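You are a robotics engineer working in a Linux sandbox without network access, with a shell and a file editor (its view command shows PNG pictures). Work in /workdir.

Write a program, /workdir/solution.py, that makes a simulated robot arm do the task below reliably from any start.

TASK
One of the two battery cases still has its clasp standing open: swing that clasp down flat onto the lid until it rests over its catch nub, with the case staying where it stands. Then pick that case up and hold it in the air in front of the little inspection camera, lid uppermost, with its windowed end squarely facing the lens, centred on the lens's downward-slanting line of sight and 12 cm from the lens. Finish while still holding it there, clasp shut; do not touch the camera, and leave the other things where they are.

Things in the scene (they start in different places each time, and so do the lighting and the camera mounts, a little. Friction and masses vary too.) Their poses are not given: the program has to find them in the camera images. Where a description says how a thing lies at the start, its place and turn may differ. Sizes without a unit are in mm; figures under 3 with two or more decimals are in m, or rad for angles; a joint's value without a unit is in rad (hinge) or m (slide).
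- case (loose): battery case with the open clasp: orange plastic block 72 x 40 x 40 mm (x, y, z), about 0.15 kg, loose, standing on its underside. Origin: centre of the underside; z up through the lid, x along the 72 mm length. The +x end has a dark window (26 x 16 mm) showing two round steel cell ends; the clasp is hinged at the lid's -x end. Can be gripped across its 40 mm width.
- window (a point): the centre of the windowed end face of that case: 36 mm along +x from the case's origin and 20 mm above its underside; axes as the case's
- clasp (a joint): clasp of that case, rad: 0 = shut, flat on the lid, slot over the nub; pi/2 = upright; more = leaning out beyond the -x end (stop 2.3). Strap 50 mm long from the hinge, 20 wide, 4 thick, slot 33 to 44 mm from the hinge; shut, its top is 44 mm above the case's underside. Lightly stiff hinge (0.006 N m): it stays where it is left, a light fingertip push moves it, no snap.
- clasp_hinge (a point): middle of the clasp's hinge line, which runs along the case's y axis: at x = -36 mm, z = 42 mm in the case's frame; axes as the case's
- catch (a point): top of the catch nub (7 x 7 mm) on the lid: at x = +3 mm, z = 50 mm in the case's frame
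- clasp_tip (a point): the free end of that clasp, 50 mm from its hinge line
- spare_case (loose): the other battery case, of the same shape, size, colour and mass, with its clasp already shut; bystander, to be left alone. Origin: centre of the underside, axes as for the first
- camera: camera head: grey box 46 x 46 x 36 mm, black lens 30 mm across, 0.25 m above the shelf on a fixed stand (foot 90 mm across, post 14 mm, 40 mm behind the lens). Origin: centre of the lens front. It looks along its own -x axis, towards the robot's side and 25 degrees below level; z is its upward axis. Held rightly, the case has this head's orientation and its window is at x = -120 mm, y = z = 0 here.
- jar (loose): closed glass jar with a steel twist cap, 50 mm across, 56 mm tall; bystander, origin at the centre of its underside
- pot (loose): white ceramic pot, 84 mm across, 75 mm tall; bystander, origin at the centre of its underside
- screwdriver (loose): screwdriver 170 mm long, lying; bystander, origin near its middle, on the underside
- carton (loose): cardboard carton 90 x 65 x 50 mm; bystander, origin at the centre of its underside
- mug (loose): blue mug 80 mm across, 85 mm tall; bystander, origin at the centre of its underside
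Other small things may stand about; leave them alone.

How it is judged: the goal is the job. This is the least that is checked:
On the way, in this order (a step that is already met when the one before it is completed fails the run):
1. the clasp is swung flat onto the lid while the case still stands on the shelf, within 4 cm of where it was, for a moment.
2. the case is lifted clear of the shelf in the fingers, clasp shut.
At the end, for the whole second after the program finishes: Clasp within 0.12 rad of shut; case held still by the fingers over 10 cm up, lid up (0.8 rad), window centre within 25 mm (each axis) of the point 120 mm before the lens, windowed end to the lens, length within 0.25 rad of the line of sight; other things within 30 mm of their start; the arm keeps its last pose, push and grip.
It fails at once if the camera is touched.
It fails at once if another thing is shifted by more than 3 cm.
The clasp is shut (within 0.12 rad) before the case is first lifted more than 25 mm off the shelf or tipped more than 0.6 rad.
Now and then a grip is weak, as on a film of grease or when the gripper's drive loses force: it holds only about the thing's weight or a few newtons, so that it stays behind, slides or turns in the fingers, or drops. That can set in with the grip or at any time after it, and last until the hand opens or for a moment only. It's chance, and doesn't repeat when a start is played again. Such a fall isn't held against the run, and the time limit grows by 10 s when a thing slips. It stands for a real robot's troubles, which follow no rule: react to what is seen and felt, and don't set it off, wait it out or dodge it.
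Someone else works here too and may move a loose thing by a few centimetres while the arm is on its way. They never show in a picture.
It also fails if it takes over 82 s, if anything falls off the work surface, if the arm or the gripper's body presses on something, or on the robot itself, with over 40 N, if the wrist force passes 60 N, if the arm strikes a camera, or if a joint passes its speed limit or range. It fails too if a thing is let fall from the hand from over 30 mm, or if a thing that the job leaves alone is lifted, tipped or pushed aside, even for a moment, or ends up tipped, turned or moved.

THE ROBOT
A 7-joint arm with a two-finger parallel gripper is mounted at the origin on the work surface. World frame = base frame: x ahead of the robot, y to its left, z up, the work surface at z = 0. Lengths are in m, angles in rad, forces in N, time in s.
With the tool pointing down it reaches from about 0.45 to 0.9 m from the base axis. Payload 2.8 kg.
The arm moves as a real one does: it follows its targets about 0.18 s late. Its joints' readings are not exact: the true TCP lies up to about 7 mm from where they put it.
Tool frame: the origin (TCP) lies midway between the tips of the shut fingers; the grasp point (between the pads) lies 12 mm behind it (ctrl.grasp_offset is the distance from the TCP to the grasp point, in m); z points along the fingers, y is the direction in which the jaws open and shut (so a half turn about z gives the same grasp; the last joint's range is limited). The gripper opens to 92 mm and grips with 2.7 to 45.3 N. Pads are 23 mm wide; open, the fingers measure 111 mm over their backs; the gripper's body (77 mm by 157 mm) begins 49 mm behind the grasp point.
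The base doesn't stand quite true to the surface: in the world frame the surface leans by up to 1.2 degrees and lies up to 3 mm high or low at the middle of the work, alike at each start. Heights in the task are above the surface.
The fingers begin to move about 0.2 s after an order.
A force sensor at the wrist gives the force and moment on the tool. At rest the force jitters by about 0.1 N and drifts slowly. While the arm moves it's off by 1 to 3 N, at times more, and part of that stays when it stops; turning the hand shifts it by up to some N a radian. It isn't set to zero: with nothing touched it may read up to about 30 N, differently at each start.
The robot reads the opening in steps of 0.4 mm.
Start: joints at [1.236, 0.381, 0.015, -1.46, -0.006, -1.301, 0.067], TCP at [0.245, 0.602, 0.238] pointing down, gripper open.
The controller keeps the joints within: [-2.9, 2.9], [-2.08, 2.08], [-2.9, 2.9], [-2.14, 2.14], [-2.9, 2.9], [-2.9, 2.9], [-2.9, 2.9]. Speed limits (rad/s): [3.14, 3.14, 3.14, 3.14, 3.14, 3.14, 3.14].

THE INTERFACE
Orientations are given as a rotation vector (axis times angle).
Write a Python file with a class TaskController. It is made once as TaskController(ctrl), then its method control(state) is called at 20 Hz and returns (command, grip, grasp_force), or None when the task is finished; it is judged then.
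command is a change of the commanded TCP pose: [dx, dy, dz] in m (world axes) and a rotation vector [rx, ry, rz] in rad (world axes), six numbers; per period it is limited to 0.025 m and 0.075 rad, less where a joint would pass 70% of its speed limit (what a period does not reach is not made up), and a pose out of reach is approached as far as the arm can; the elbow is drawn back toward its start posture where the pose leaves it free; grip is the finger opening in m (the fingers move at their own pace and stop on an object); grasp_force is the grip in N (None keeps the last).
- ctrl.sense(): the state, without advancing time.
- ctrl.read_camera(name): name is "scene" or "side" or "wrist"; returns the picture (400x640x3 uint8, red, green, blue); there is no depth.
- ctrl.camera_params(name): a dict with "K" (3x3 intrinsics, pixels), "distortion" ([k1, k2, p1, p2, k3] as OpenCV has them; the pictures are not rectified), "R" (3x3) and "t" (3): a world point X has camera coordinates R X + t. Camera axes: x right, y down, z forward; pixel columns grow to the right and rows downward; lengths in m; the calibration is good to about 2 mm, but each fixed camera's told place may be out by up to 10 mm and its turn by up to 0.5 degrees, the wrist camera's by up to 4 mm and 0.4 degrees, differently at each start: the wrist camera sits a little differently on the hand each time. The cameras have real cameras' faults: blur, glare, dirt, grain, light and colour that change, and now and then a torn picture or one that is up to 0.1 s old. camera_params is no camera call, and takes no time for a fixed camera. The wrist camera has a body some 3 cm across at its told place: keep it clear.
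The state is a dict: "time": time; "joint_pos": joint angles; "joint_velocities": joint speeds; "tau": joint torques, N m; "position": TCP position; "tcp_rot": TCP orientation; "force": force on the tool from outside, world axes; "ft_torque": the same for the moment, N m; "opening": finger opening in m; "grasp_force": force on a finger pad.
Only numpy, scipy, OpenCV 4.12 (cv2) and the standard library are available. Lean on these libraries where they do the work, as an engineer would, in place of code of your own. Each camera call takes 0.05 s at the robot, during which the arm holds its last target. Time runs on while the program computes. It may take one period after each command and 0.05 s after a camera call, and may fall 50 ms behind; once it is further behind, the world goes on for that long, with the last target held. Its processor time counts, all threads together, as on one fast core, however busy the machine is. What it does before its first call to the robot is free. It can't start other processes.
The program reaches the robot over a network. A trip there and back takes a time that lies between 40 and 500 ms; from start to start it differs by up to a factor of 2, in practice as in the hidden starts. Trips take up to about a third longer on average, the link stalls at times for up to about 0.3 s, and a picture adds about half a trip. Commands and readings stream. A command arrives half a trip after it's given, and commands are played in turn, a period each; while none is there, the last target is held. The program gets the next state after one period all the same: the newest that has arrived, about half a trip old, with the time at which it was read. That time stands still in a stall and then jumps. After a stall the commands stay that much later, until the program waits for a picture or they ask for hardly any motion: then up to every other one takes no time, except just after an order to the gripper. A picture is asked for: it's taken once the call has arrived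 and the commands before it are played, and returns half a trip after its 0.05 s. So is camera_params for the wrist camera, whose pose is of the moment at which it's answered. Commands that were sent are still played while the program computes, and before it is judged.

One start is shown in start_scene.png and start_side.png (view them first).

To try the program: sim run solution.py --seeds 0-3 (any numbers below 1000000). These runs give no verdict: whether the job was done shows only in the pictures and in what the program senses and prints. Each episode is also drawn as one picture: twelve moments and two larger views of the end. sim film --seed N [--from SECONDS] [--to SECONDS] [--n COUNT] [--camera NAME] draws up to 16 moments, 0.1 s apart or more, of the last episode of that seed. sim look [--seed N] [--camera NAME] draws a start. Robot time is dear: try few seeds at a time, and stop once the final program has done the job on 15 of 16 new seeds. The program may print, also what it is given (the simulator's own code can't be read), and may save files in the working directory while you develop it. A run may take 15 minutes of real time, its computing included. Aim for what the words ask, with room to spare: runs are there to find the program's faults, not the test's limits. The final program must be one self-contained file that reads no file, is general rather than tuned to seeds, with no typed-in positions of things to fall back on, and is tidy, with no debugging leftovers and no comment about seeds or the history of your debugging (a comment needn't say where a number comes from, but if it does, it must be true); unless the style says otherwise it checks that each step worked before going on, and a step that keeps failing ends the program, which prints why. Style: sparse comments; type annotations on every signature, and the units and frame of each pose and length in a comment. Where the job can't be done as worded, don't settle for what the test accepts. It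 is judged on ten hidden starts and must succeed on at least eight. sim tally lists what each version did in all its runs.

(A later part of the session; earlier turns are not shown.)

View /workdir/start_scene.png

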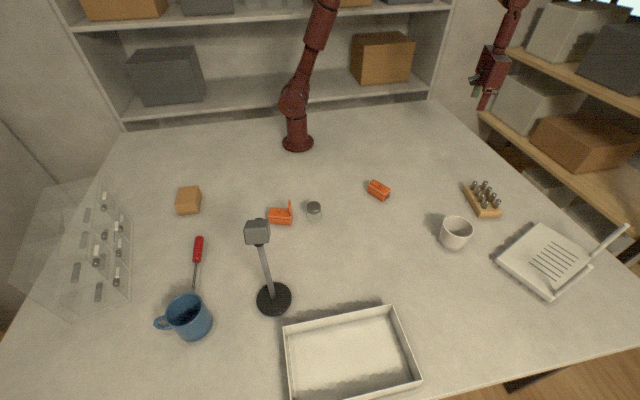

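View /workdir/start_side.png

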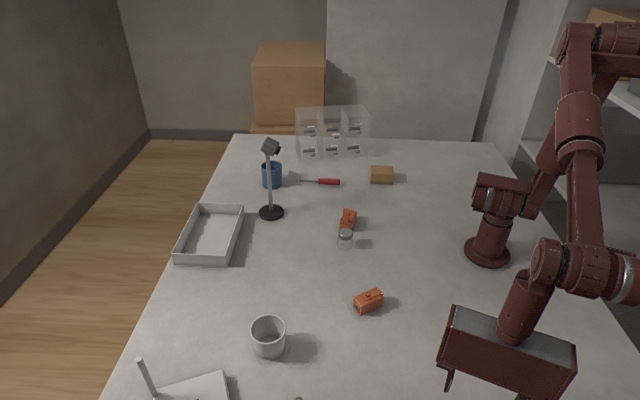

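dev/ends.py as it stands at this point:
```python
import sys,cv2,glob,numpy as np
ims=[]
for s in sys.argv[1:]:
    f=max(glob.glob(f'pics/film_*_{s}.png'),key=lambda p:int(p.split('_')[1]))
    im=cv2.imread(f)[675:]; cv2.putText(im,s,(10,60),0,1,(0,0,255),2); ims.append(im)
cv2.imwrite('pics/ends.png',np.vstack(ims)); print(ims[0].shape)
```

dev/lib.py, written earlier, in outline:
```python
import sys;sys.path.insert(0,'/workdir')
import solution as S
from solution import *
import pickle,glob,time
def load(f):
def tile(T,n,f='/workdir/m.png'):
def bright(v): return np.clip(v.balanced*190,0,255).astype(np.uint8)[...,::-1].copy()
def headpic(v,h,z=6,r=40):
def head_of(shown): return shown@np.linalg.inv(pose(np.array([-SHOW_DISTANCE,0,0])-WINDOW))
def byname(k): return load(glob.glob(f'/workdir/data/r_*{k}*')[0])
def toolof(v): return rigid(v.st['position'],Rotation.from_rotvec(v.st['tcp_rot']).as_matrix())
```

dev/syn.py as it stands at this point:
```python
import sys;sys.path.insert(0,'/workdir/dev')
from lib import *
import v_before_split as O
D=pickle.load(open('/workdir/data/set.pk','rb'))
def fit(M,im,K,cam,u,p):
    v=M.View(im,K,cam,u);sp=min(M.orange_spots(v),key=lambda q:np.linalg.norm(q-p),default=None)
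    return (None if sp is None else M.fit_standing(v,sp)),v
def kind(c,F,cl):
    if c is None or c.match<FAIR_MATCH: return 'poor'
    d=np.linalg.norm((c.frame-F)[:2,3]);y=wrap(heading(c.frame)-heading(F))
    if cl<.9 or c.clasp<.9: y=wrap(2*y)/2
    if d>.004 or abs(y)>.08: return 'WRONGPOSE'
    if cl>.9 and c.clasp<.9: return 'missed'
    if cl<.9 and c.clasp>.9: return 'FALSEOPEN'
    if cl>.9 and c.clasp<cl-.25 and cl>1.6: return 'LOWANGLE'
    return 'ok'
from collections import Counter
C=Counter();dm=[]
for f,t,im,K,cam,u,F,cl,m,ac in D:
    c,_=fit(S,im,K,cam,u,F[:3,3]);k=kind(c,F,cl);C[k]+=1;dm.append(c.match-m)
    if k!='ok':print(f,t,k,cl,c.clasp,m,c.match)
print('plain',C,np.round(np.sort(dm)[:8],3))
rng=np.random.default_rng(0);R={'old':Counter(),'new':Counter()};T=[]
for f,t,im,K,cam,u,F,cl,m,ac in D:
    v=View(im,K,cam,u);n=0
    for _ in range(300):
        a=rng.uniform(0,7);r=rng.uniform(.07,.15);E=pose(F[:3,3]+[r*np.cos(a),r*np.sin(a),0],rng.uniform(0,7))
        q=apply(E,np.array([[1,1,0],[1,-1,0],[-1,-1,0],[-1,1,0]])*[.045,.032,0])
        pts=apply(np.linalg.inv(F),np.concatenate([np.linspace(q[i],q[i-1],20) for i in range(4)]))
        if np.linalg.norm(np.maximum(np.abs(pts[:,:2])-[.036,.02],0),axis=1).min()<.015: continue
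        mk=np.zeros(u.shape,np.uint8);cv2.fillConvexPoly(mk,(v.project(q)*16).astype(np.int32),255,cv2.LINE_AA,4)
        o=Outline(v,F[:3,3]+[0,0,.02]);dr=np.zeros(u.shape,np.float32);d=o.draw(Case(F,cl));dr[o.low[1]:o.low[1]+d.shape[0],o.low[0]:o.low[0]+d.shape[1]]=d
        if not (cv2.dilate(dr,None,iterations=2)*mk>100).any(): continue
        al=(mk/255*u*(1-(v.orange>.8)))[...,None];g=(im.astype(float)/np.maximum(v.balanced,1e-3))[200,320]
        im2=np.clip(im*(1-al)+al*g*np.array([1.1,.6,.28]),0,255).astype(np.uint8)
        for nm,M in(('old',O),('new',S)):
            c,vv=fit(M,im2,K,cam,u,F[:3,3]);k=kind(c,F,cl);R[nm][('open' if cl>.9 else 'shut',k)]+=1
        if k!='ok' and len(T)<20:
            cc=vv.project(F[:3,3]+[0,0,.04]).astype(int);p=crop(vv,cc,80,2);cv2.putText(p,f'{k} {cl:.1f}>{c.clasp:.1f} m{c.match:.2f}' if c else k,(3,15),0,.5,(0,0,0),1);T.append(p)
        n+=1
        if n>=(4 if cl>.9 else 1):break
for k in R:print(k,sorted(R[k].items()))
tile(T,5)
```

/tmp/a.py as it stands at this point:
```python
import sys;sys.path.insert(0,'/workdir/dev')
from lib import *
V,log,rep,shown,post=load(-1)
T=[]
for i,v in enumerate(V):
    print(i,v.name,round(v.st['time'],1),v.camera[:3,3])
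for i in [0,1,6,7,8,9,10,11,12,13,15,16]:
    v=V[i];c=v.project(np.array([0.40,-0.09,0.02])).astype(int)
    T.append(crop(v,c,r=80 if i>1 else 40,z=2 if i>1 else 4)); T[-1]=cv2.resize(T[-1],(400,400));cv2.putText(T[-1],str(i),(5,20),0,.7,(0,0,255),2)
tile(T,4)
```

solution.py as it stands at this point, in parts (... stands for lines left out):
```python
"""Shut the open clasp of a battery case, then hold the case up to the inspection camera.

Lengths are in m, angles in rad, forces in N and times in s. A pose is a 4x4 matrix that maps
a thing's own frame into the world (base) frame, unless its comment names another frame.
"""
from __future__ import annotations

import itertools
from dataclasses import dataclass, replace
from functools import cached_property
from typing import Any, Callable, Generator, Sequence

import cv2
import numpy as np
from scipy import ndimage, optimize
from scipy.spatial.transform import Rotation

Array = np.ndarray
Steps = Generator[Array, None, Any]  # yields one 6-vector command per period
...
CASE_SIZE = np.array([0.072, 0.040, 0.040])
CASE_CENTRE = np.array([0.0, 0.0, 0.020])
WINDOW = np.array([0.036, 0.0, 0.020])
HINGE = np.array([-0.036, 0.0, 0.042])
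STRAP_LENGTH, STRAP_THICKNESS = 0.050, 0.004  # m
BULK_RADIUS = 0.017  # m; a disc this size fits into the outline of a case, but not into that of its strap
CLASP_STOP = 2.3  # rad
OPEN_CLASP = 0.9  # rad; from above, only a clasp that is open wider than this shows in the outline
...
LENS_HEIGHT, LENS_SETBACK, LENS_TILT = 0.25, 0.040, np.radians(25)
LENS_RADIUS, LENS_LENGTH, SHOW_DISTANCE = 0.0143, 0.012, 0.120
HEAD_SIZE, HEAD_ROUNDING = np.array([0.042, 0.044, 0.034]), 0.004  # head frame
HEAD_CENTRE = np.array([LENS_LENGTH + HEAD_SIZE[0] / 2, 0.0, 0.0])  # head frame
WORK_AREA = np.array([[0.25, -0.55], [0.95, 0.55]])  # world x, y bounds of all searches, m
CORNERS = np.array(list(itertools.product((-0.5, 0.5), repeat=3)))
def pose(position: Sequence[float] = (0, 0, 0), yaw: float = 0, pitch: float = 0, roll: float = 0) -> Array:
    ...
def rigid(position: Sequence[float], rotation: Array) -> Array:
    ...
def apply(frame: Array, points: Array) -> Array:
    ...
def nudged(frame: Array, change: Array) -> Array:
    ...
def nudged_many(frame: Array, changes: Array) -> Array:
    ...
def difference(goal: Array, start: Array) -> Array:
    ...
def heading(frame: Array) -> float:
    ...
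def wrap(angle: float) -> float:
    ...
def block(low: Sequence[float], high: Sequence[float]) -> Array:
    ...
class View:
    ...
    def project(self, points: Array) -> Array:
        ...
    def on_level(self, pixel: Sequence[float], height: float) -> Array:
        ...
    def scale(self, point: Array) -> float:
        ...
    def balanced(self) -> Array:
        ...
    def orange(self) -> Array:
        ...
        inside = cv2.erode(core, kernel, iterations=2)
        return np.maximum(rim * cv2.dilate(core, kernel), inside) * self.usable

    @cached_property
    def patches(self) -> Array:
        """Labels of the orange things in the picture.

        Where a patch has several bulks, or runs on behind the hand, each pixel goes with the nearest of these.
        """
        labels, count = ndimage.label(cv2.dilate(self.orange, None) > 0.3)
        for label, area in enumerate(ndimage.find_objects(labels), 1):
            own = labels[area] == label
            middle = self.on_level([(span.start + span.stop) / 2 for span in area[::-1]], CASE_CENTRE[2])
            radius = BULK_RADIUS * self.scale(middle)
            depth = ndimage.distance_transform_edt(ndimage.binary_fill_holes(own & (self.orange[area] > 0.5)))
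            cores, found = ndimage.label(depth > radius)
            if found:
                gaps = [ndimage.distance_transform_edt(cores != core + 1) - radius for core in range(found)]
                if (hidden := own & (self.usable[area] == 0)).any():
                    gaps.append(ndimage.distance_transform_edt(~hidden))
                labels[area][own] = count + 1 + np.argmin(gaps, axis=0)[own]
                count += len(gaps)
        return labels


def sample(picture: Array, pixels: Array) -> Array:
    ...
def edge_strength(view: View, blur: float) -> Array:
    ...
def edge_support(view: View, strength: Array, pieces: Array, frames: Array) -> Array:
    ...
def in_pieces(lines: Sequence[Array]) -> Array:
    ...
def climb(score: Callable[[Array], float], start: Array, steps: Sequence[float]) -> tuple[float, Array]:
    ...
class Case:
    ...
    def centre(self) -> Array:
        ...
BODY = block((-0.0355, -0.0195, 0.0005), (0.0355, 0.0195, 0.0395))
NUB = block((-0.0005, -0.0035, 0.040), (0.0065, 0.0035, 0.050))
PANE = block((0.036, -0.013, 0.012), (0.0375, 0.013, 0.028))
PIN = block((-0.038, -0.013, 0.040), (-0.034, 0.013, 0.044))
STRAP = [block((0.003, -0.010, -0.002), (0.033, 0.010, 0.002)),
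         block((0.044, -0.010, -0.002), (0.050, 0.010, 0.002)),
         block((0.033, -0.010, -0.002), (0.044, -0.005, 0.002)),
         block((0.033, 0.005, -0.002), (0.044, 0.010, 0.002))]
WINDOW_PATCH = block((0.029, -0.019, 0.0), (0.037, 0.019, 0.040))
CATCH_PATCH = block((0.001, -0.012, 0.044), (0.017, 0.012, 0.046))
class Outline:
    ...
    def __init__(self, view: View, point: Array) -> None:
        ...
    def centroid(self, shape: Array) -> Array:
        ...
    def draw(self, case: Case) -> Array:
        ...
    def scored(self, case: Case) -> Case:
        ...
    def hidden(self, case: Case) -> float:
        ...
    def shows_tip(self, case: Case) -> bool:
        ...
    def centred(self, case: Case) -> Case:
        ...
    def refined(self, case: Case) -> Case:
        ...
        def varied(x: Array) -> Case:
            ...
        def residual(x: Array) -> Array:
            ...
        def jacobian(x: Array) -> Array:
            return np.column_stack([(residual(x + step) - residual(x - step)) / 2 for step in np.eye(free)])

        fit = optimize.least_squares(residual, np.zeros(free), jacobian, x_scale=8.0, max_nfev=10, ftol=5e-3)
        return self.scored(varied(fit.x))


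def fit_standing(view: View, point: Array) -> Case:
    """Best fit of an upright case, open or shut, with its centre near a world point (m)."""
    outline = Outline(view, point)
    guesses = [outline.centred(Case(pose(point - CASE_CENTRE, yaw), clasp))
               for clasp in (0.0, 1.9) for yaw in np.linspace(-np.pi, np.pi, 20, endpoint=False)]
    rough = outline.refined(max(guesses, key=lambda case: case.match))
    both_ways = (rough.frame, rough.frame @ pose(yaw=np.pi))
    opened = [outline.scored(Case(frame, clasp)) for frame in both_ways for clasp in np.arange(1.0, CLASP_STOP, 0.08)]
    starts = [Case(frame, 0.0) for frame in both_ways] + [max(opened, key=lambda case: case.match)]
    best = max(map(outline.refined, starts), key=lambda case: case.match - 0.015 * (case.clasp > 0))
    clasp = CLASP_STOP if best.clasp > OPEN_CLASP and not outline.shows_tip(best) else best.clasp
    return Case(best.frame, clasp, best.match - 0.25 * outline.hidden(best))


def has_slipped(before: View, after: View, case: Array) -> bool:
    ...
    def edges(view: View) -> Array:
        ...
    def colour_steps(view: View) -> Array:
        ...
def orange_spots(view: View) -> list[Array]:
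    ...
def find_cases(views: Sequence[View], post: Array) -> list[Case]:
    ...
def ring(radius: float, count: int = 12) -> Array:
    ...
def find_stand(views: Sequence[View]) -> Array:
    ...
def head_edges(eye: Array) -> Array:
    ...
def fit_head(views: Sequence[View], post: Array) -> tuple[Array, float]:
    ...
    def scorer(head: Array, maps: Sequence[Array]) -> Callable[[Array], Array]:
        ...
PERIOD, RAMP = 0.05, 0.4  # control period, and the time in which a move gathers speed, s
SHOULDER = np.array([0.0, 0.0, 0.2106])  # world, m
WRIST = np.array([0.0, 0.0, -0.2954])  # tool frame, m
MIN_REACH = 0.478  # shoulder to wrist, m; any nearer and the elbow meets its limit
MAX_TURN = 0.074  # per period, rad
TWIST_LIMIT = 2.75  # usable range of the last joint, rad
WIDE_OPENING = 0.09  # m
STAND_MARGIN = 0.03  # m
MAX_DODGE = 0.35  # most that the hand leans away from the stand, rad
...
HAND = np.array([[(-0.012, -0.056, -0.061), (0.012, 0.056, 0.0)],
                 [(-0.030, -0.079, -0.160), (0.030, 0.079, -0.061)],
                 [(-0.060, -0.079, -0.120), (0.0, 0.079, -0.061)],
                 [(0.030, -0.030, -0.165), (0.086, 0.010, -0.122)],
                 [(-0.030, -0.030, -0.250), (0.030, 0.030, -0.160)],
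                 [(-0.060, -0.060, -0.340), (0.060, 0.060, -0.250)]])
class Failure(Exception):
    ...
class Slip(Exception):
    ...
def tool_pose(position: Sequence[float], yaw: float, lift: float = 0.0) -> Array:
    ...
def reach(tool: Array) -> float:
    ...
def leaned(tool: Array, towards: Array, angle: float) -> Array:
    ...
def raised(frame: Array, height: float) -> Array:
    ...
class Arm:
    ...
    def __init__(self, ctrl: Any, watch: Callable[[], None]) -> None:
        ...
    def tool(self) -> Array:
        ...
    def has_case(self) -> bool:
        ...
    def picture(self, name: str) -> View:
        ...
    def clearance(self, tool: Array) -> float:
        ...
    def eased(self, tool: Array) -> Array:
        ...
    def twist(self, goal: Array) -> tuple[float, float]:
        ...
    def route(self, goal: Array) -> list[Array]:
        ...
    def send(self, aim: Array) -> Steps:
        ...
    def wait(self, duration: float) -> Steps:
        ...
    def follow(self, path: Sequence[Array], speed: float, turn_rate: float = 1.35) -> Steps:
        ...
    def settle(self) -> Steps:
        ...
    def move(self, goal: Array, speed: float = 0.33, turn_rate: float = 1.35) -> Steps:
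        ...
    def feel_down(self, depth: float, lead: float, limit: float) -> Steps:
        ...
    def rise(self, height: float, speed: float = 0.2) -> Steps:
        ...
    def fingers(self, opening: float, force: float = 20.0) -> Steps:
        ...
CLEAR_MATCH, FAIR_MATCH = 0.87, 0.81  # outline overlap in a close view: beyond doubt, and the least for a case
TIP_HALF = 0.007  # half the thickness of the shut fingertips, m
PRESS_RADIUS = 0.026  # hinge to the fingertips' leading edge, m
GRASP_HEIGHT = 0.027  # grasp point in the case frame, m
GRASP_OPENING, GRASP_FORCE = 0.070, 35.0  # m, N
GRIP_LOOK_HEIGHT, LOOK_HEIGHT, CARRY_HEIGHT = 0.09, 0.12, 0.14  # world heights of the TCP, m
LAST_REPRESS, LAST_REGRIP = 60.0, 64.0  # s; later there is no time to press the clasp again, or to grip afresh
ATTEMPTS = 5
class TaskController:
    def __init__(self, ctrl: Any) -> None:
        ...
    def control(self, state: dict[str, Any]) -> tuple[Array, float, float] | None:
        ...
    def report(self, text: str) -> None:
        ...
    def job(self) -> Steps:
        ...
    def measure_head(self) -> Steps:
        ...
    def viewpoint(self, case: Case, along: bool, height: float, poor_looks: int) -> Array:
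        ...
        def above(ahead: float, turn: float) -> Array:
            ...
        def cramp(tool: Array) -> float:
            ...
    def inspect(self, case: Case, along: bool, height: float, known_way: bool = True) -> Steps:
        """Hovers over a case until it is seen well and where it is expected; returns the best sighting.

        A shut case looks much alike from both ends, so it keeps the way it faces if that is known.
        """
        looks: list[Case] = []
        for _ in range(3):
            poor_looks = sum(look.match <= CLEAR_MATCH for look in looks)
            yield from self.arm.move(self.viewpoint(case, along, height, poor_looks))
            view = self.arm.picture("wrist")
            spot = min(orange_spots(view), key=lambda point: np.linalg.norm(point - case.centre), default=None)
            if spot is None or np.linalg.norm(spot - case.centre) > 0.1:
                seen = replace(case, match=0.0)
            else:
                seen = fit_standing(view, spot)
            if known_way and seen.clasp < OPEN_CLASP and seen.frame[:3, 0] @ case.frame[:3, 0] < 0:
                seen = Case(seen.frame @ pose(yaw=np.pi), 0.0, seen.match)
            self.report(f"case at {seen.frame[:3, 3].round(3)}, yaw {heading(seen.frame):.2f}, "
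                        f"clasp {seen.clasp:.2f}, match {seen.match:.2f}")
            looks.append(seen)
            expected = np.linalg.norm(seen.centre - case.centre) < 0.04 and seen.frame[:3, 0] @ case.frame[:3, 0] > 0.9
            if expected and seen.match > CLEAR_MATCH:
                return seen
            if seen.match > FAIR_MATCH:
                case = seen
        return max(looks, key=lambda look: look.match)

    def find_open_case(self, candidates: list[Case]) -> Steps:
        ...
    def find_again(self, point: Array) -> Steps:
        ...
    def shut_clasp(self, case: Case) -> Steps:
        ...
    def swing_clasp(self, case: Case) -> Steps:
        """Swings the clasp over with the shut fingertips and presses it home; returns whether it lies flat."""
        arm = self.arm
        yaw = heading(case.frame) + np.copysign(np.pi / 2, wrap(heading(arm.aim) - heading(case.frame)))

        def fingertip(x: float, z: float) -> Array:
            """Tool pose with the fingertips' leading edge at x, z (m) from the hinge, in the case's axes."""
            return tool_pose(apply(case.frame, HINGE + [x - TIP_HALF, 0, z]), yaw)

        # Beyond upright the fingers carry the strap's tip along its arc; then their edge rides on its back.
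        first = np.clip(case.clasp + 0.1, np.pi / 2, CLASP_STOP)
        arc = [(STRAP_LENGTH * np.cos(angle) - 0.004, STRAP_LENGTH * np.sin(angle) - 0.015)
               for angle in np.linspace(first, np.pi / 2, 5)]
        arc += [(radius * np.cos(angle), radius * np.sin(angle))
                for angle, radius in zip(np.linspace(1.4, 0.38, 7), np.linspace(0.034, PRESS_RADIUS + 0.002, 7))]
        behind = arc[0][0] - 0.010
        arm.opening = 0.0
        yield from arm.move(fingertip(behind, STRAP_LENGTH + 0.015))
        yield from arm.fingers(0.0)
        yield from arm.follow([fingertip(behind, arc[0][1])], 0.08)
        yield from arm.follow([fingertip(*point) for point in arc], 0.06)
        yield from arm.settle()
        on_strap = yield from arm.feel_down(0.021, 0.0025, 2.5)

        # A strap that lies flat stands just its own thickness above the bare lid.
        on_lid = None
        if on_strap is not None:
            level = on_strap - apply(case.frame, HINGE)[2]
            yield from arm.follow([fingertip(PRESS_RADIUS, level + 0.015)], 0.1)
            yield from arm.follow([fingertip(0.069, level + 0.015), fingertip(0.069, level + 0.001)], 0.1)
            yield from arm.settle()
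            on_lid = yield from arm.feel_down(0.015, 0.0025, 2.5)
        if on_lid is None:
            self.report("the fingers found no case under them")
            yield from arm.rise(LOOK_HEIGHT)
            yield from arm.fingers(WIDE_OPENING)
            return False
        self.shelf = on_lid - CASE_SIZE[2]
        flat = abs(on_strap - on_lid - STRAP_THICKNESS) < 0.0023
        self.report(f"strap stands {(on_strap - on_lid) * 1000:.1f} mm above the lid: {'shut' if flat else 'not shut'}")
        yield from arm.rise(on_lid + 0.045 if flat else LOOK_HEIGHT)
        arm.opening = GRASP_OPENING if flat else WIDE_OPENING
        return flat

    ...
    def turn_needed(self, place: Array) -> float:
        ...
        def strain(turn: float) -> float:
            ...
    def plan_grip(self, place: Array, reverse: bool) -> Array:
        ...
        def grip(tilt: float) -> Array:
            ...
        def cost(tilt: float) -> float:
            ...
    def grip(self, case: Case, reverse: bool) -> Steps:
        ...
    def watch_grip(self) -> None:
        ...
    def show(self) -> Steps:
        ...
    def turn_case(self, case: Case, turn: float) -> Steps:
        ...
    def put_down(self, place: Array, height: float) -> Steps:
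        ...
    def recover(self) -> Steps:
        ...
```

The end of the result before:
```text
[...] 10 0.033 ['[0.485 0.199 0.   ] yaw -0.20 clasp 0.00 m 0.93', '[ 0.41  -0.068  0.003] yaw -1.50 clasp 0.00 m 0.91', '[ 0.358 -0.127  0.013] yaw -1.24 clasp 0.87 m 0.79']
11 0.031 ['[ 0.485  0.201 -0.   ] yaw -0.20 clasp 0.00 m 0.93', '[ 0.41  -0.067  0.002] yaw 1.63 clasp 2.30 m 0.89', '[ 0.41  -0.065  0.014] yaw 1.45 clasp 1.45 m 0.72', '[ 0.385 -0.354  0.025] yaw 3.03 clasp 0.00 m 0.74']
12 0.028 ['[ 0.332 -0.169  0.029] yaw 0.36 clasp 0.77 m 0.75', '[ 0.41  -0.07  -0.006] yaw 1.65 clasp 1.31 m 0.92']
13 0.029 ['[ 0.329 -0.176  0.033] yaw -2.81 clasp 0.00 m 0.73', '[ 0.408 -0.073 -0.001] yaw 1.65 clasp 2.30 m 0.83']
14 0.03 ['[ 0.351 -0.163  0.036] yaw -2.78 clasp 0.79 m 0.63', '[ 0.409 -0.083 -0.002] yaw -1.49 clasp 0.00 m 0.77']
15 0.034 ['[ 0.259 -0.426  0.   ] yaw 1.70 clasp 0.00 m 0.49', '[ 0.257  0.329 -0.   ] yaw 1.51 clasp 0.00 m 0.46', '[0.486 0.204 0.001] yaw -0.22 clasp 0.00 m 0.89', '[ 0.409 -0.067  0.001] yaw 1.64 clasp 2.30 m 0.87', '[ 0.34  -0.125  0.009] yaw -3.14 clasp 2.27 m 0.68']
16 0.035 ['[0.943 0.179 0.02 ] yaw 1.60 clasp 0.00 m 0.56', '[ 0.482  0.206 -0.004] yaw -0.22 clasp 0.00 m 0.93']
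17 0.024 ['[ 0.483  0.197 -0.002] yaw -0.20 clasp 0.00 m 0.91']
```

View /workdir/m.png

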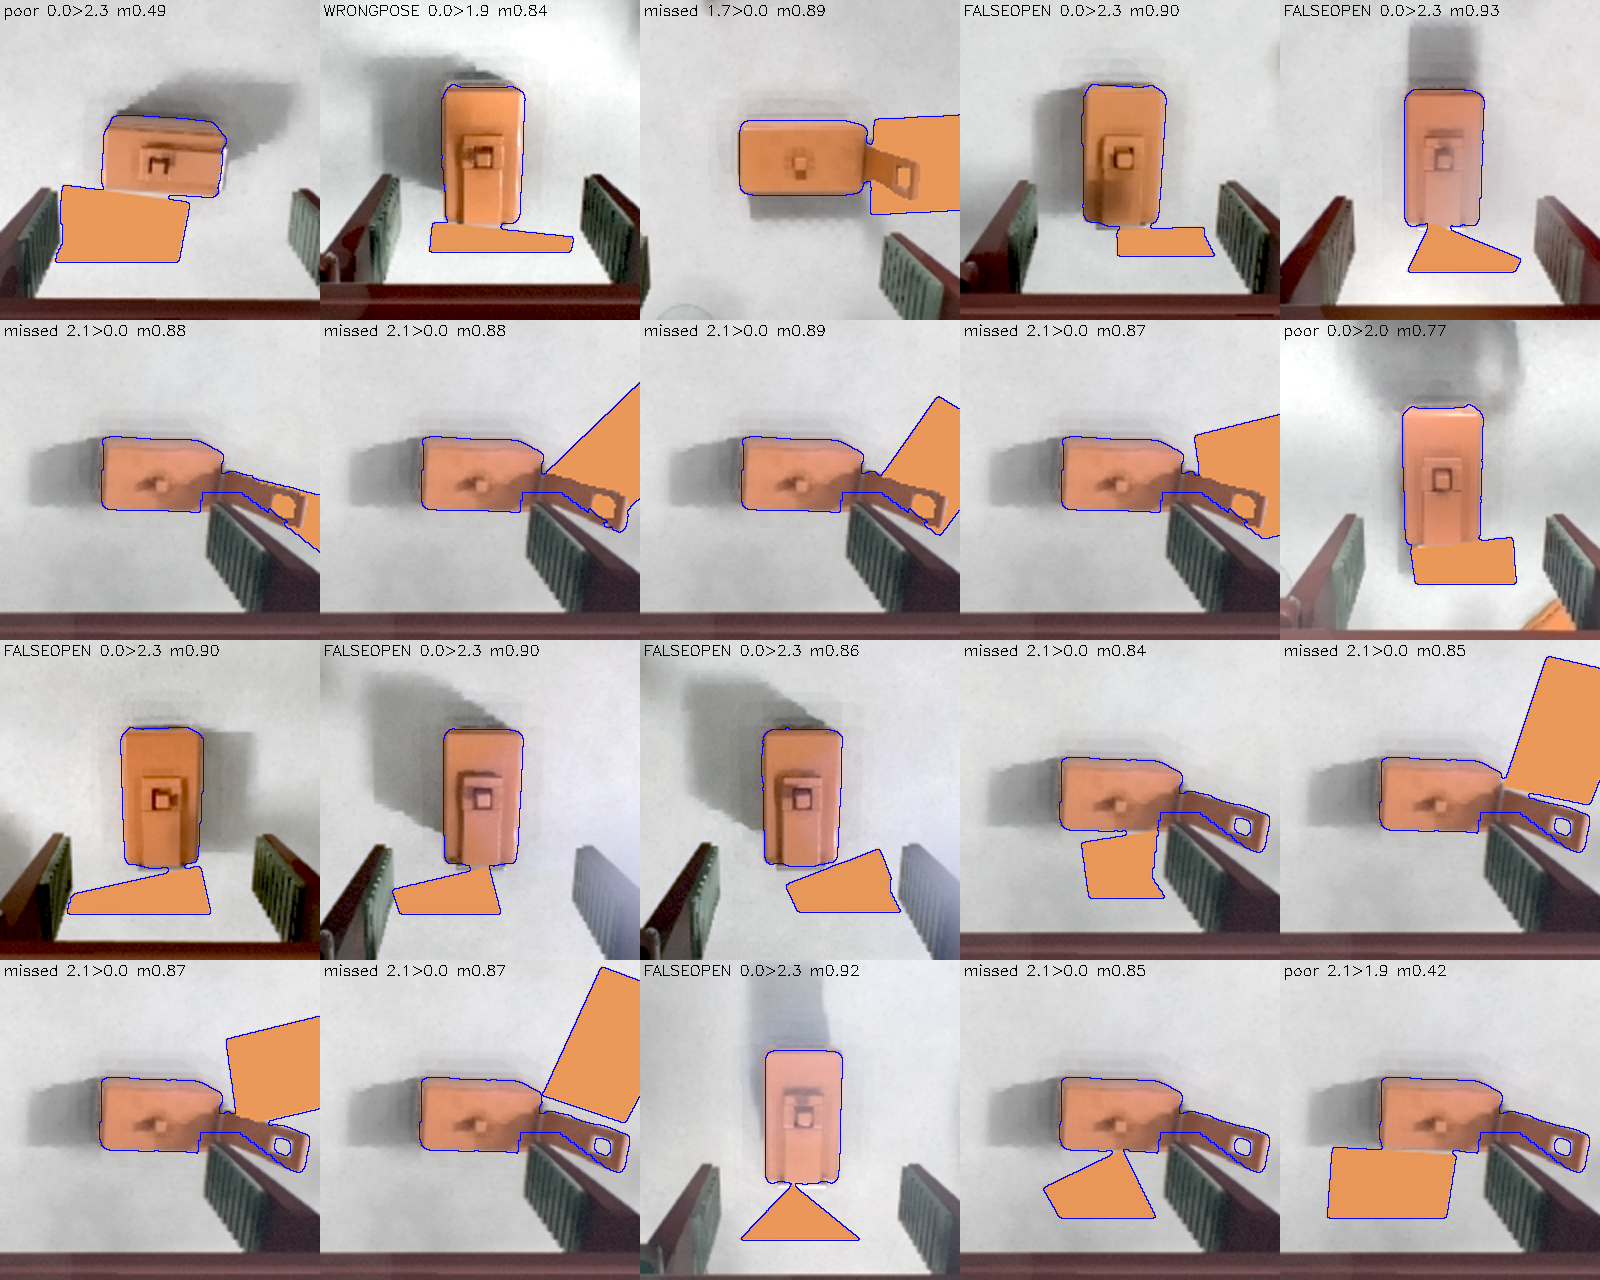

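```bash
cd /workdir && python - <<'E'
s=open('solution.py').read()
old='''                if (hidden := own & (self.usable[area] == 0)).any():'''
new='''                if (hidden := own & behind_hand[area]).any():'''
assert old in s; s=s.replace(old,new)
old='''        labels, count = ndimage.label(cv2.dilate(self.orange, None) > 0.3)
'''
new=old+'''        behind_hand = np.broadcast_to(~self.usable.any(axis=1, keepdims=True), labels.shape)
'''
s=s.replace(old,new)
s=s.replace("or runs on behind the hand, each pixel goes with the nearest of these.","or runs on behind the hand's body, each pixel goes with the nearest of these.")
open('solution.py','w').write(s)
t=s.replace('''    best = max(map(outline.refined, starts), key=lambda case: case.match - 0.015 * (case.clasp > 0))
''','''    fits=list(map(outline.refined, starts)); best = max(fits, key=lambda case: case.match - 0.015 * (case.clasp > 0))
    G.append((fits[2].match-max(fits[0].match,fits[1].match), outline.shows_tip(fits[2]), fits[2].clasp))
''')+"\nG=[]\n"
open('dev/gain.py','w').write(t)
y=open('dev/syn.py').read().replace("import v_before_split as O","import gain as S;GG=[]").replace("(('old',O),('new',S))","(('new',S),)")
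y=y.replace("C[k]+=1;","C[k]+=1;GG.append(('plain',cl>.9,ac,*S.G[-1]));").replace("        if k!='ok' and len(T)","        GG.append(('env',cl>.9,ac,*S.G[-1]))\n        if k!='ok' and len(T)")
y+='''
import itertools
for key in itertools.product(('plain','env'),(True,False),(True,False),(True,False)):
    g=sorted(round(x[3],3) for x in GG if (x[0],x[1],x[2],x[4])==key and x[5]>.9)
    if g:print('set/open/across/tip',key,len(g),np.array(g[:10] if key[1] else g[-10:]))
'''
open('/tmp/syn2.py','w').write(y)
E
export OMP_NUM_THREADS=1 OPENBLAS_NUM_THREADS=1; python /tmp/syn2.py
```

```text
plain Counter({'ok': 62}) [-0.032 -0.031 -0.031 -0.029 -0.027 -0.026 -0.025 -0.023]
old []
new [(('open', 'missed'), 3), (('open', 'ok'), 75), (('open', 'poor'), 10), (('shut', 'FALSEOPEN'), 5), (('shut', 'WRONGPOSE'), 1), (('shut', 'ok'), 26), (('shut', 'poor'), 5)]
set/open/across/tip ('plain', True, True, True) 22 [0.035 0.058 0.081 0.082 0.088 0.089 0.139 0.141 0.146 0.154]
set/open/across/tip ('plain', False, True, True) 8 [-0.024 -0.014 -0.014 -0.01  -0.007 -0.006 -0.005  0.004]
set/open/across/tip ('plain', False, True, False) 1 [0.001]
set/open/across/tip ('plain', False, False, True) 22 [-0.007 -0.006 -0.005 -0.005 -0.005 -0.004 -0.004 -0.003 -0.002 -0.001]
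set/open/across/tip ('env', True, True, True) 27 [-0.046  0.008  0.023  0.027  0.056  0.056  0.058  0.059  0.076  0.079]
set/open/across/tip ('env', True, True, False) 61 [0.004 0.009 0.023 0.025 0.027 0.028 0.028 0.028 0.03  0.032]
set/open/across/tip ('env', False, True, True) 2 [-0.006 -0.005]
set/open/across/tip ('env', False, True, False) 4 [0.001 0.002 0.007 0.128]
set/open/across/tip ('env', False, False, True) 19 [-0.007 -0.005 -0.005 -0.003 -0.002  0.002  0.007  0.034  0.06   0.119]
set/open/across/tip ('env', False, False, False) 7 [-0.012  0.005  0.023  0.034  0.048  0.064  0.065]
```

```bash
cd /workdir && python - <<'E'
s=open('solution.py').read()
def rep(a,b):
    global s
    assert s.count(a)==1,(s.count(a),a); s=s.replace(a,b)
rep('''def fit_standing(view: View, point: Array) -> Case:
    """Best fit of an upright case, open or shut, with its centre near a world point (m)."""
''','''def fit_standing(view: View, point: Array, margin: float = 0.015) -> Case:
    """Best fit of an upright case with its centre near a world point (m).

    An open clasp must match better than a shut one by `margin`. If its tip is hidden, it is taken to be wide open.
    """
''')
rep("case.match - 0.015 * (case.clasp > 0))","case.match - margin * (case.clasp > 0))")
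rep('''                seen = replace(case, match=0.0)
            else:
''','''                seen = replace(case, match=0.0)
            elif along and known_way:  # the clasp has been felt to lie flat
                seen = fit_standing(view, spot, margin=0.08)
            else:
''')
rep('''        looks: list[Case] = []
        for _ in range(3):
            poor_looks = sum(look.match <= CLEAR_MATCH for look in looks)
            yield from self.arm.move(self.viewpoint(case, along, height, poor_looks))
''','''        looks: list[Case] = []
        self.arm.opening = opening = GRASP_OPENING if along else 0.0  # keeps the fingers from hiding the case
        for _ in range(3):
            poor_looks = sum(look.match <= CLEAR_MATCH for look in looks)
            yield from self.arm.move(self.viewpoint(case, along, height, poor_looks))
            yield from self.arm.fingers(opening)
''')
open('solution.py','w').write(s)
E
grep -n "opening\b\|OPENING" solution.py
```

```text
455:WIDE_OPENING = 0.09  # m
507:        self.opening, self.grip_force = WIDE_OPENING, 20.0  # m, N
519:        return abs(self.state["opening"] - CASE_SIZE[1]) < 0.005
528:            inner = self.state["opening"] / 2  # the hand's parts are masked in the tool frame, m
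659:    def fingers(self, opening: float, force: float = 20.0) -> Steps:
660:        """Orders an opening (m) and waits until the fingers have got there or have stopped on something."""
661:        self.opening, self.grip_force = opening, force
663:        first = last = self.state["opening"]
664:        while abs(last - opening) > 0.002 and self.state["time"] - began < 3.0:
666:            if abs(self.state["opening"] - last) > 0.0005:
667:                last, changed = self.state["opening"], self.state["time"]
678:GRASP_OPENING, GRASP_FORCE = 0.070, 35.0  # m, N
701:            return next(self.steps), self.arm.opening, self.arm.grip_force
789:        self.arm.opening = opening = GRASP_OPENING if along else 0.0  # keeps the fingers from hiding the case
793:            yield from self.arm.fingers(opening)
834:        arm.opening = WIDE_OPENING
882:        arm.opening = 0.0
901:            yield from arm.fingers(WIDE_OPENING)
907:        arm.opening = GRASP_OPENING if flat else WIDE_OPENING
945:        yield from arm.fingers(GRASP_OPENING)
958:        if self.gripping and (state["opening"] < 0.003 or self.trusted and not self.arm.has_case):
1003:        yield from arm.fingers(GRASP_OPENING)
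1011:        self.gripping = self.gripping and arm.state["opening"] >= 0.003
```

```bash
cd /workdir && python - <<'E'
s=open('solution.py').read()
def rep(a,b):
    global s
    assert s.count(a)==1,(s.count(a),a); s=s.replace(a,b)
rep('''            yield from arm.fingers(WIDE_OPENING)
            return False''','''            return False''')
rep('''        arm.opening = GRASP_OPENING if flat else WIDE_OPENING
''','')
rep('''        arm.opening = 0.0
        yield from arm.move(fingertip(behind, STRAP_LENGTH + 0.015))
        yield from arm.fingers(0.0)
''','''        yield from arm.fingers(0.0)
        yield from arm.move(fingertip(behind, STRAP_LENGTH + 0.015))
''')
rep('''        self.arm.opening = opening = GRASP_OPENING if along else 0.0  # keeps the fingers from hiding the case
''','''        self.arm.opening = GRASP_OPENING if along else 0.0  # so that the fingers do not hide the case
''')
rep("self.arm.fingers(opening)","self.arm.fingers(self.arm.opening)")
open('solution.py','w').write(s)
E
awk 'length>120' solution.py; cat solution.py dev/trace.py > traced.py; sim run traced.py --seeds 24,119,136; python dev/ends.py 24 119 136
```

```text
seed 24: ran (75.69 s, 2.32 s of it while the program computed)
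  peaks (forces smoothed over 0.04 s; joint_speed as a share of its limit): {'wrist_N': 11.64, 'joint_speed': 0.45}; upsets: ['case was moved 35 mm at 7.8 s']
  printed:
      6.8 s  lens at [0.613 0.062 0.25 ], yaw 0.01, edge support 0.48
    /workdir/data/r_2215360_525.pkl
      9.3 s  case at [ 0.41  -0.07   0.017], yaw 1.26, clasp 2.30, match 0.65
     11.0 s  case at [ 0.41  -0.069  0.011], yaw 1.35, clasp 2.30, match 0.63
     12.9 s  case at [ 0.409 -0.07  -0.001], yaw 1.65, clasp 2.30, match 0.90
     23.1 s  strap stands 3.5 mm above the lid: shut
     26.9 s  case at [ 0.403 -0.068  0.002], yaw 1.66, clasp 0.00, match 0.94
     34.6 s  slip: the case moved in the fingers as it left the shelf
     42.9 s  case at [ 0.399 -0.068  0.002], yaw 1.67, clasp 0.00, match 0.94
     50.8 s  slip: the case moved in the fingers as it left the shelf
     59.4 s  case at [ 0.394 -0.064  0.002], yaw 1.68, clasp 0.00, match 0.93
     73.1 s  by the arm's readings the window is 2 mm and 0.03 rad from its place
     73.1 s  done: the case is held in front of the lens, clasp shut
seed 119: ran (39.47 s, 1.29 s of it while the program computed)
  peaks (forces smoothed over 0.04 s; joint_speed as a share of its limit): {'wrist_N': 11.65, 'joint_speed': 0.49}; upsets: ['case was moved 27 mm at 8.5 s']
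  printed:
      6.9 s  lens at [ 0.722 -0.014  0.248], yaw -0.22, edge support 0.41
    /workdir/data/r_2215389_614.pkl
      9.6 s  case at [ 0.467  0.063 -0.001], yaw 1.66, clasp 1.90, match 0.88
     20.2 s  strap stands 4.5 mm above the lid: shut
     24.1 s  case at [0.473 0.06  0.001], yaw 1.65, clasp 0.00, match 0.94
     37.2 s  by the arm's readings the window is 1 mm and 0.00 rad from its place
     37.2 s  done: the case is held in front of the lens, clasp shut
seed 136: ran (43.77 s, 1.07 s of it while the program computed)
  peaks (forces smoothed over 0.04 s; joint_speed as a share of its limit): {'wrist_N': 12.08, 'joint_speed': 0.41}; upsets: ['case was moved 29 mm at 7.8 s']
  printed:
      6.7 s  lens at [ 0.573 -0.018  0.25 ], yaw -0.06, edge support 0.49
    /workdir/data/r_2215378_126.pkl
      9.2 s  case at [ 0.479 -0.177 -0.002], yaw -2.49, clasp 1.74, match 0.92
     22.0 s  strap stands 3.8 mm above the lid: shut
     26.2 s  case at [ 0.476 -0.181  0.   ], yaw -2.50, clasp 0.00, match 0.95
     41.3 s  by the arm's readings the window is 2 mm and 0.04 rad from its place
     41.3 s  done: the case is held in front of the lens, clasp shut
seed 24 drawn, picture: /workdir/pics/film_38_24.png
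seed 119 drawn, picture: /workdir/pics/film_38_119.png
seed 136 drawn, picture: /workdir/pics/film_38_136.png
3 run
(450, 1200, 3)
```

```bash
cd /workdir && cat > /tmp/a.py <<'E'
import sys;sys.path.insert(0,'/workdir/dev')
from lib import *
V,log,rep,shown,post=byname('2215360')
T=[]
for i,v in enumerate(V):
    print(i,v.name,round(v.st['time'],1),v.camera[:3,3],v.st['opening'],v.st['grasp_force'])
for i in range(4,18):
    v=V[i];c=v.project(np.array([0.405,-0.08,0.03])).astype(int) if i<8 else (343,205)
    T.append(crop(v,c,r=80,z=2)); T[-1]=cv2.resize(T[-1],(400,400));cv2.putText(T[-1],str(i),(5,20),0,.7,(0,0,255),2)
for k in ('2215389','2215378'):
    V=byname(k)[0];T.append(cv2.resize(crop(V[4],(343,205),120,2),(400,400)))
tile(T,4)
E
python /tmp/a.py
```

View /workdir/m.png

```text
0 scene 0.6 [ 1.0581 -0.1126  0.6894] 0.09151200000000001 0.0
1 side 1.1 [0.4987 0.9276 0.809 ] 0.09151200000000001 0.0
2 wrist 4.6 [0.4954 0.145  0.4274] 0.090036 0.0
3 wrist 6.8 [ 0.5093 -0.0547  0.4274] 0.090036 0.0
4 wrist 9.3 [0.4973 0.0107 0.262 ] 0.000369 0.0
5 wrist 11.0 [ 0.4955 -0.0485  0.2627] 0.000369 0.0
6 wrist 12.9 [ 0.496  -0.1086  0.2628] 0.000369 0.0
7 wrist 26.9 [ 0.4082 -0.0173  0.2348] 0.07011 0.0
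8 wrist 33.1 [0.417  0.0207 0.1449] 0.043911000000000006 33.28141805170162
9 wrist 34.6 [0.415  0.0207 0.1627] 0.039852000000000005 34.977123364806175
10 wrist 42.9 [ 0.4049 -0.0161  0.2351] 0.07011 0.0
11 wrist 49.2 [0.4144 0.0202 0.1445] 0.039852000000000005 16.8825763463974
12 wrist 50.8 [0.4124 0.0202 0.1627] 0.039852000000000005 16.88267782330513
13 wrist 59.4 [ 0.4023 -0.017   0.2353] 0.07011 0.0
14 wrist 65.6 [0.4114 0.0248 0.1446] 0.044649 33.07742184753806
15 wrist 67.0 [0.4095 0.0249 0.1624] 0.044649 32.66301582560402
16 wrist 69.0 [0.3918 0.0252 0.2685] 0.044649 32.66053212695397
17 wrist 72.3 [0.5016 0.0707 0.3338] 0.044649 32.6671439539669
18 wrist 73.1 [0.5015 0.0727 0.3338] 0.044649 32.66759427606928
19 side 73.7 [0.4987 0.9276 0.809 ] 0.044649 32.667476147753405
20 scene 74.2 [ 1.0581 -0.1126  0.6894] 0.044649 32.66723285211526
```

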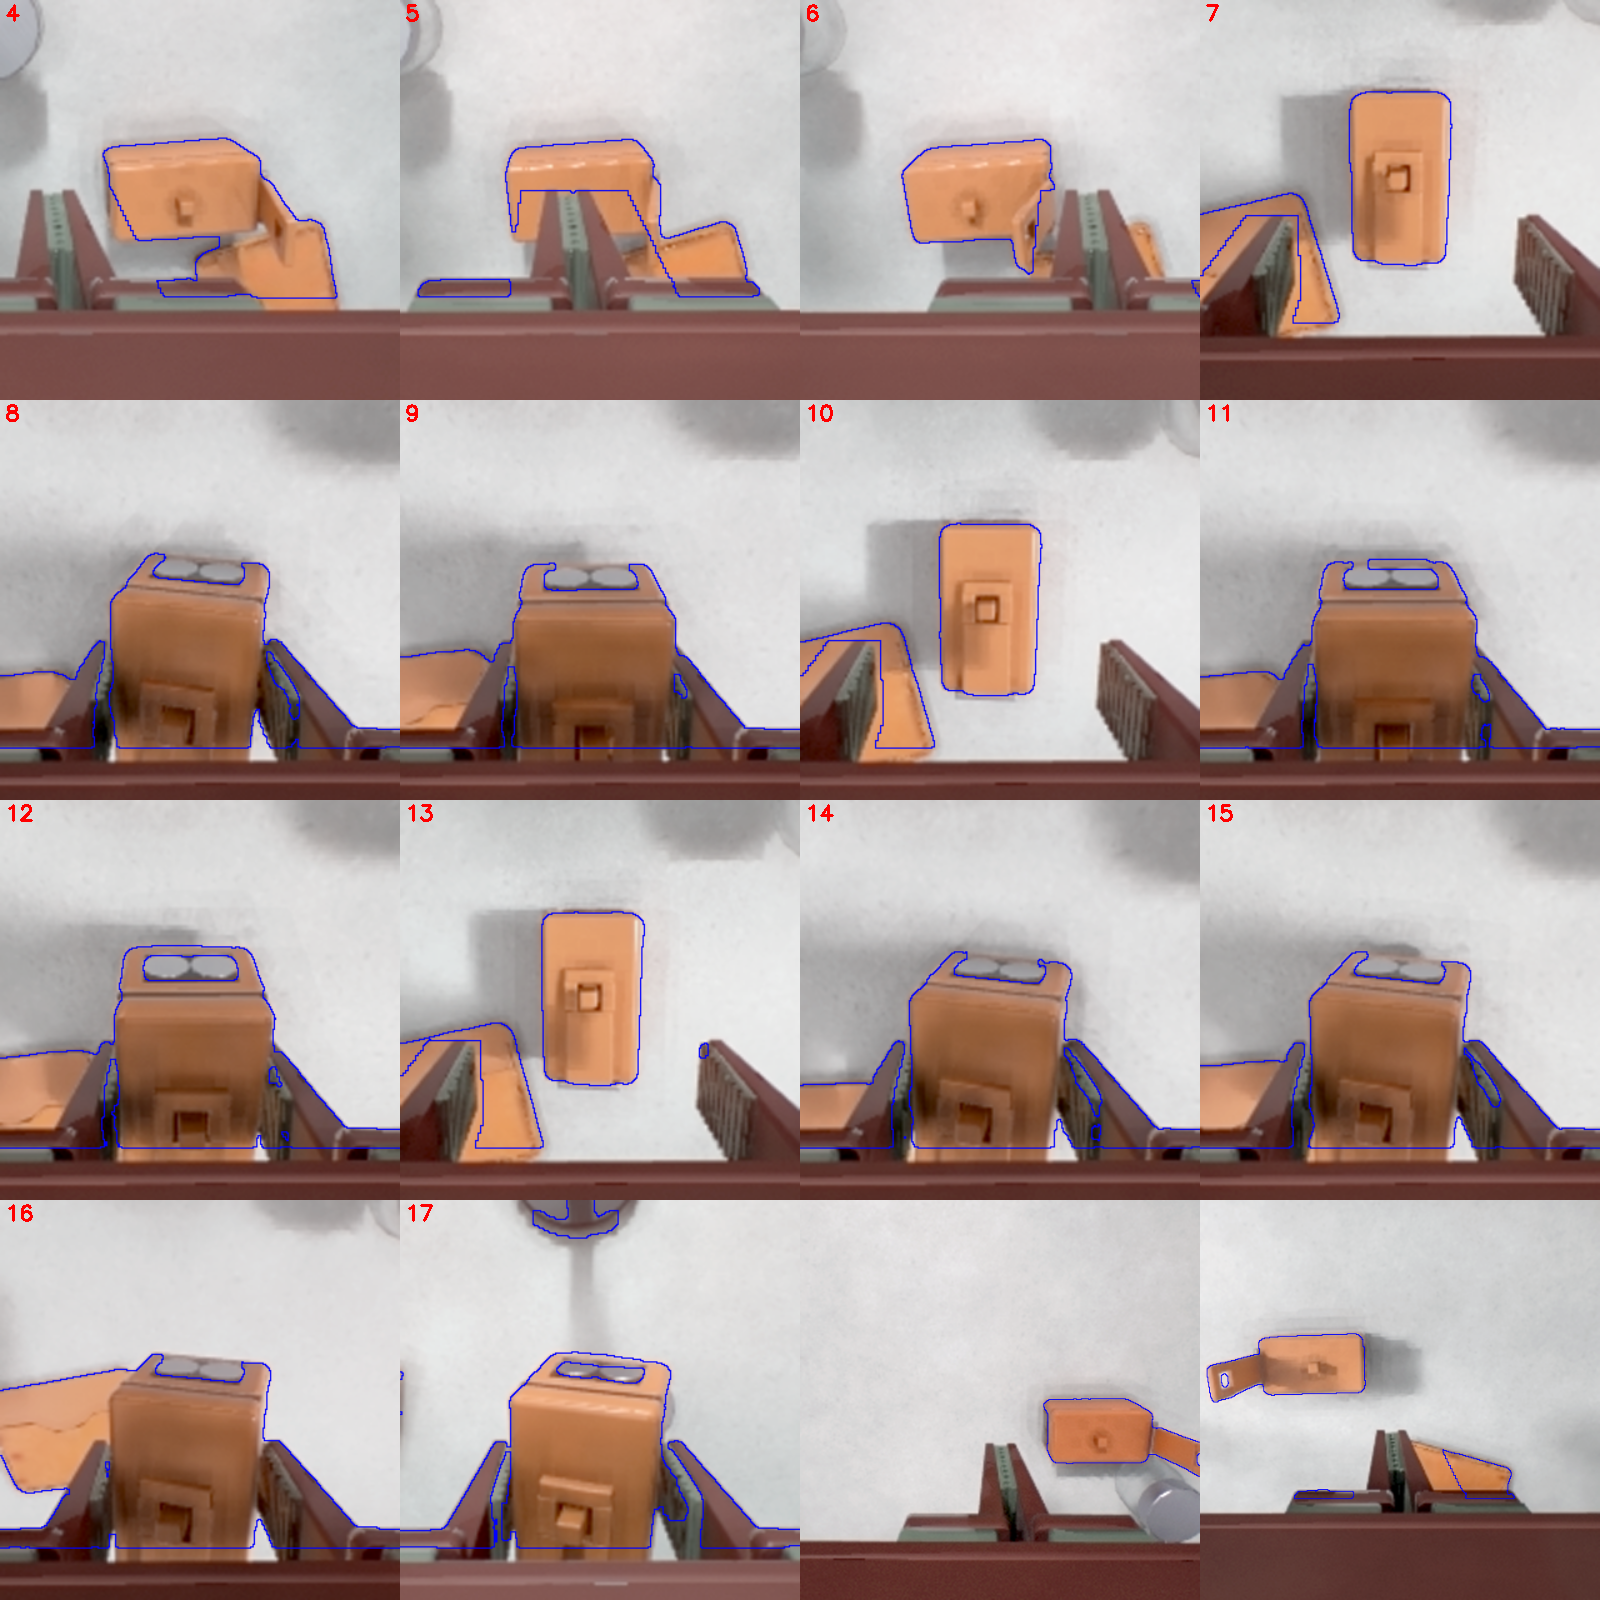

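```bash
cd /workdir && cat > /tmp/a.py <<'E'
import sys;sys.path.insert(0,'/workdir/dev')
from lib import *
V,log,rep,shown,post=byname('2215360')
v=V[4];t=toolof(v)
for z in (-.056,-.052,-.05,-.048,-.046): print(z,v.project(apply(t,np.array([.012,0,z]))))
print((v.usable.max(1)==0).argmax()); print(v.image[245:275,395])
for i in (8,11,14):
    t=toolof(V[i]);print(i,t[:3,2],t[:3,1])
for st,tg in log:
    if 31<st['time']<35 or 47<st['time']<51: 
        if round(st['time']*20)%4==0: print(round(st['time'],2),round(st['opening'],4),round(st['grasp_force'],1),np.round(st['force'],1),np.round(st['position'],4))
E
python /tmp/a.py
```

```text
-0.056 [347.4771 264.8982]
-0.052 [346.7204 260.58  ]
-0.05 [346.3633 258.5422]
-0.048 [346.0194 256.5792]
-0.046 [345.6878 254.6871]
264
[[ 90  77  74]
 [ 87  70  65]
 [ 69  46  39]
 [ 61  32  21]
 [ 77  42  28]
 [105  66  50]
 [128  87  68]
 [131  88  69]
 [134  92  75]
 [134  96  80]
 [125  90  78]
 [ 97  64  56]
 [ 94  59  55]
 [ 78  40  36]
 [ 81  40  36]
 [ 82  39  36]
 [ 91  52  49]
 [ 98  66  64]
 [103  84  80]
 [ 98  90  85]
 [ 90  91  82]
 [ 96  99  89]
 [ 99  99  89]
 [104  96  86]
 [ 84  62  54]
 [ 80  47  41]
 [ 84  43  39]
 [ 87  44  40]
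 [ 89  44  40]
 [ 93  49  45]]
8 [-0.2228 -0.1896 -0.9563] [ 0.9658  0.0908 -0.243 ]
11 [-0.2356 -0.1881 -0.9535] [ 0.9612  0.0996 -0.2572]
14 [-0.2541 -0.191  -0.9481] [ 0.9548  0.1069 -0.2774]
31.02 0.0701 0.0 [-0.8 -1.2  2.6] [ 0.4042 -0.0704  0.0223]
31.19 0.0701 0.0 [-0.9 -1.   2.5] [ 0.4042 -0.0704  0.0204]
31.58 0.0701 0.0 [-0.9 -1.3  2.4] [ 0.4041 -0.0704  0.017 ]
31.77 0.0701 0.0 [-1.  -1.4  2.6] [ 0.4041 -0.0704  0.0169]
31.82 0.0701 0.0 [-1.  -1.4  2.5] [ 0.4041 -0.0704  0.0169]
31.98 0.0701 0.0 [-0.9 -1.4  2.6] [ 0.4041 -0.0704  0.0169]
32.18 0.0483 0.0 [-1.  -1.3  2.6] [ 0.4041 -0.0704  0.0169]
32.23 0.0439 33.4 [-2.  -1.   5.5] [ 0.4037 -0.0704  0.017 ]
33.41 0.0439 33.3 [-2.  -1.3  4.9] [ 0.4037 -0.0704  0.017 ]
33.6 0.0399 35.0 [-0.3  0.5  2. ] [ 0.4051 -0.07    0.0172]
33.82 0.0399 35.0 [-0.6 -0.8  0.8] [ 0.4036 -0.07    0.0232]
33.98 0.0399 35.0 [-1.1 -1.6  1.4] [ 0.4037 -0.0703  0.0302]
34.0 0.0399 35.0 [-1.2 -1.8  1.2] [ 0.4037 -0.0703  0.031 ]
34.78 0.0399 35.0 [-1.  -1.3  1. ] [ 0.4036 -0.0704  0.0347]
47.02 0.0701 0.0 [-0.8 -1.3  2.4] [ 0.3999 -0.0707  0.0223]
47.21 0.0701 0.0 [-0.8 -1.5  2.6] [ 0.3999 -0.0707  0.02  ]
47.38 0.0701 0.0 [-1.1 -1.3  2.3] [ 0.4    -0.0707  0.018 ]
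47.42 0.0701 0.0 [-1.1 -1.1  2.3] [ 0.4    -0.0707  0.0176]
47.59 0.0701 0.0 [-0.8 -1.1  2.4] [ 0.4    -0.0707  0.017 ]
47.77 0.0701 0.0 [-1.  -1.1  2.4] [ 0.4    -0.0707  0.0169]
47.99 0.0701 0.0 [-0.9 -1.   2.4] [ 0.4    -0.0707  0.0169]
48.19 0.0443 33.2 [-2.  -1.   5.4] [ 0.3995 -0.0708  0.0171]
48.39 0.0399 18.1 [-2.5 -0.7  0.4] [ 0.4003 -0.0702  0.0166]
48.58 0.0399 16.9 [-0.7 -1.   1.6] [ 0.3999 -0.0705  0.0165]
49.22 0.0399 16.9 [-0.9 -1.1  1.3] [ 0.3999 -0.0705  0.0165]
49.6 0.0399 16.9 [-0.9 -1.   1.2] [ 0.3999 -0.0705  0.0165]
49.78 0.0399 16.9 [-0.5 -1.2  1.2] [ 0.3998 -0.0705  0.0165]
50.2 0.0399 16.9 [-0.7 -0.8  1.1] [ 0.3993 -0.0707  0.0296]
50.98 0.0399 16.9 [-1.1 -1.1  0.7] [ 0.3998 -0.0707  0.0348]
```

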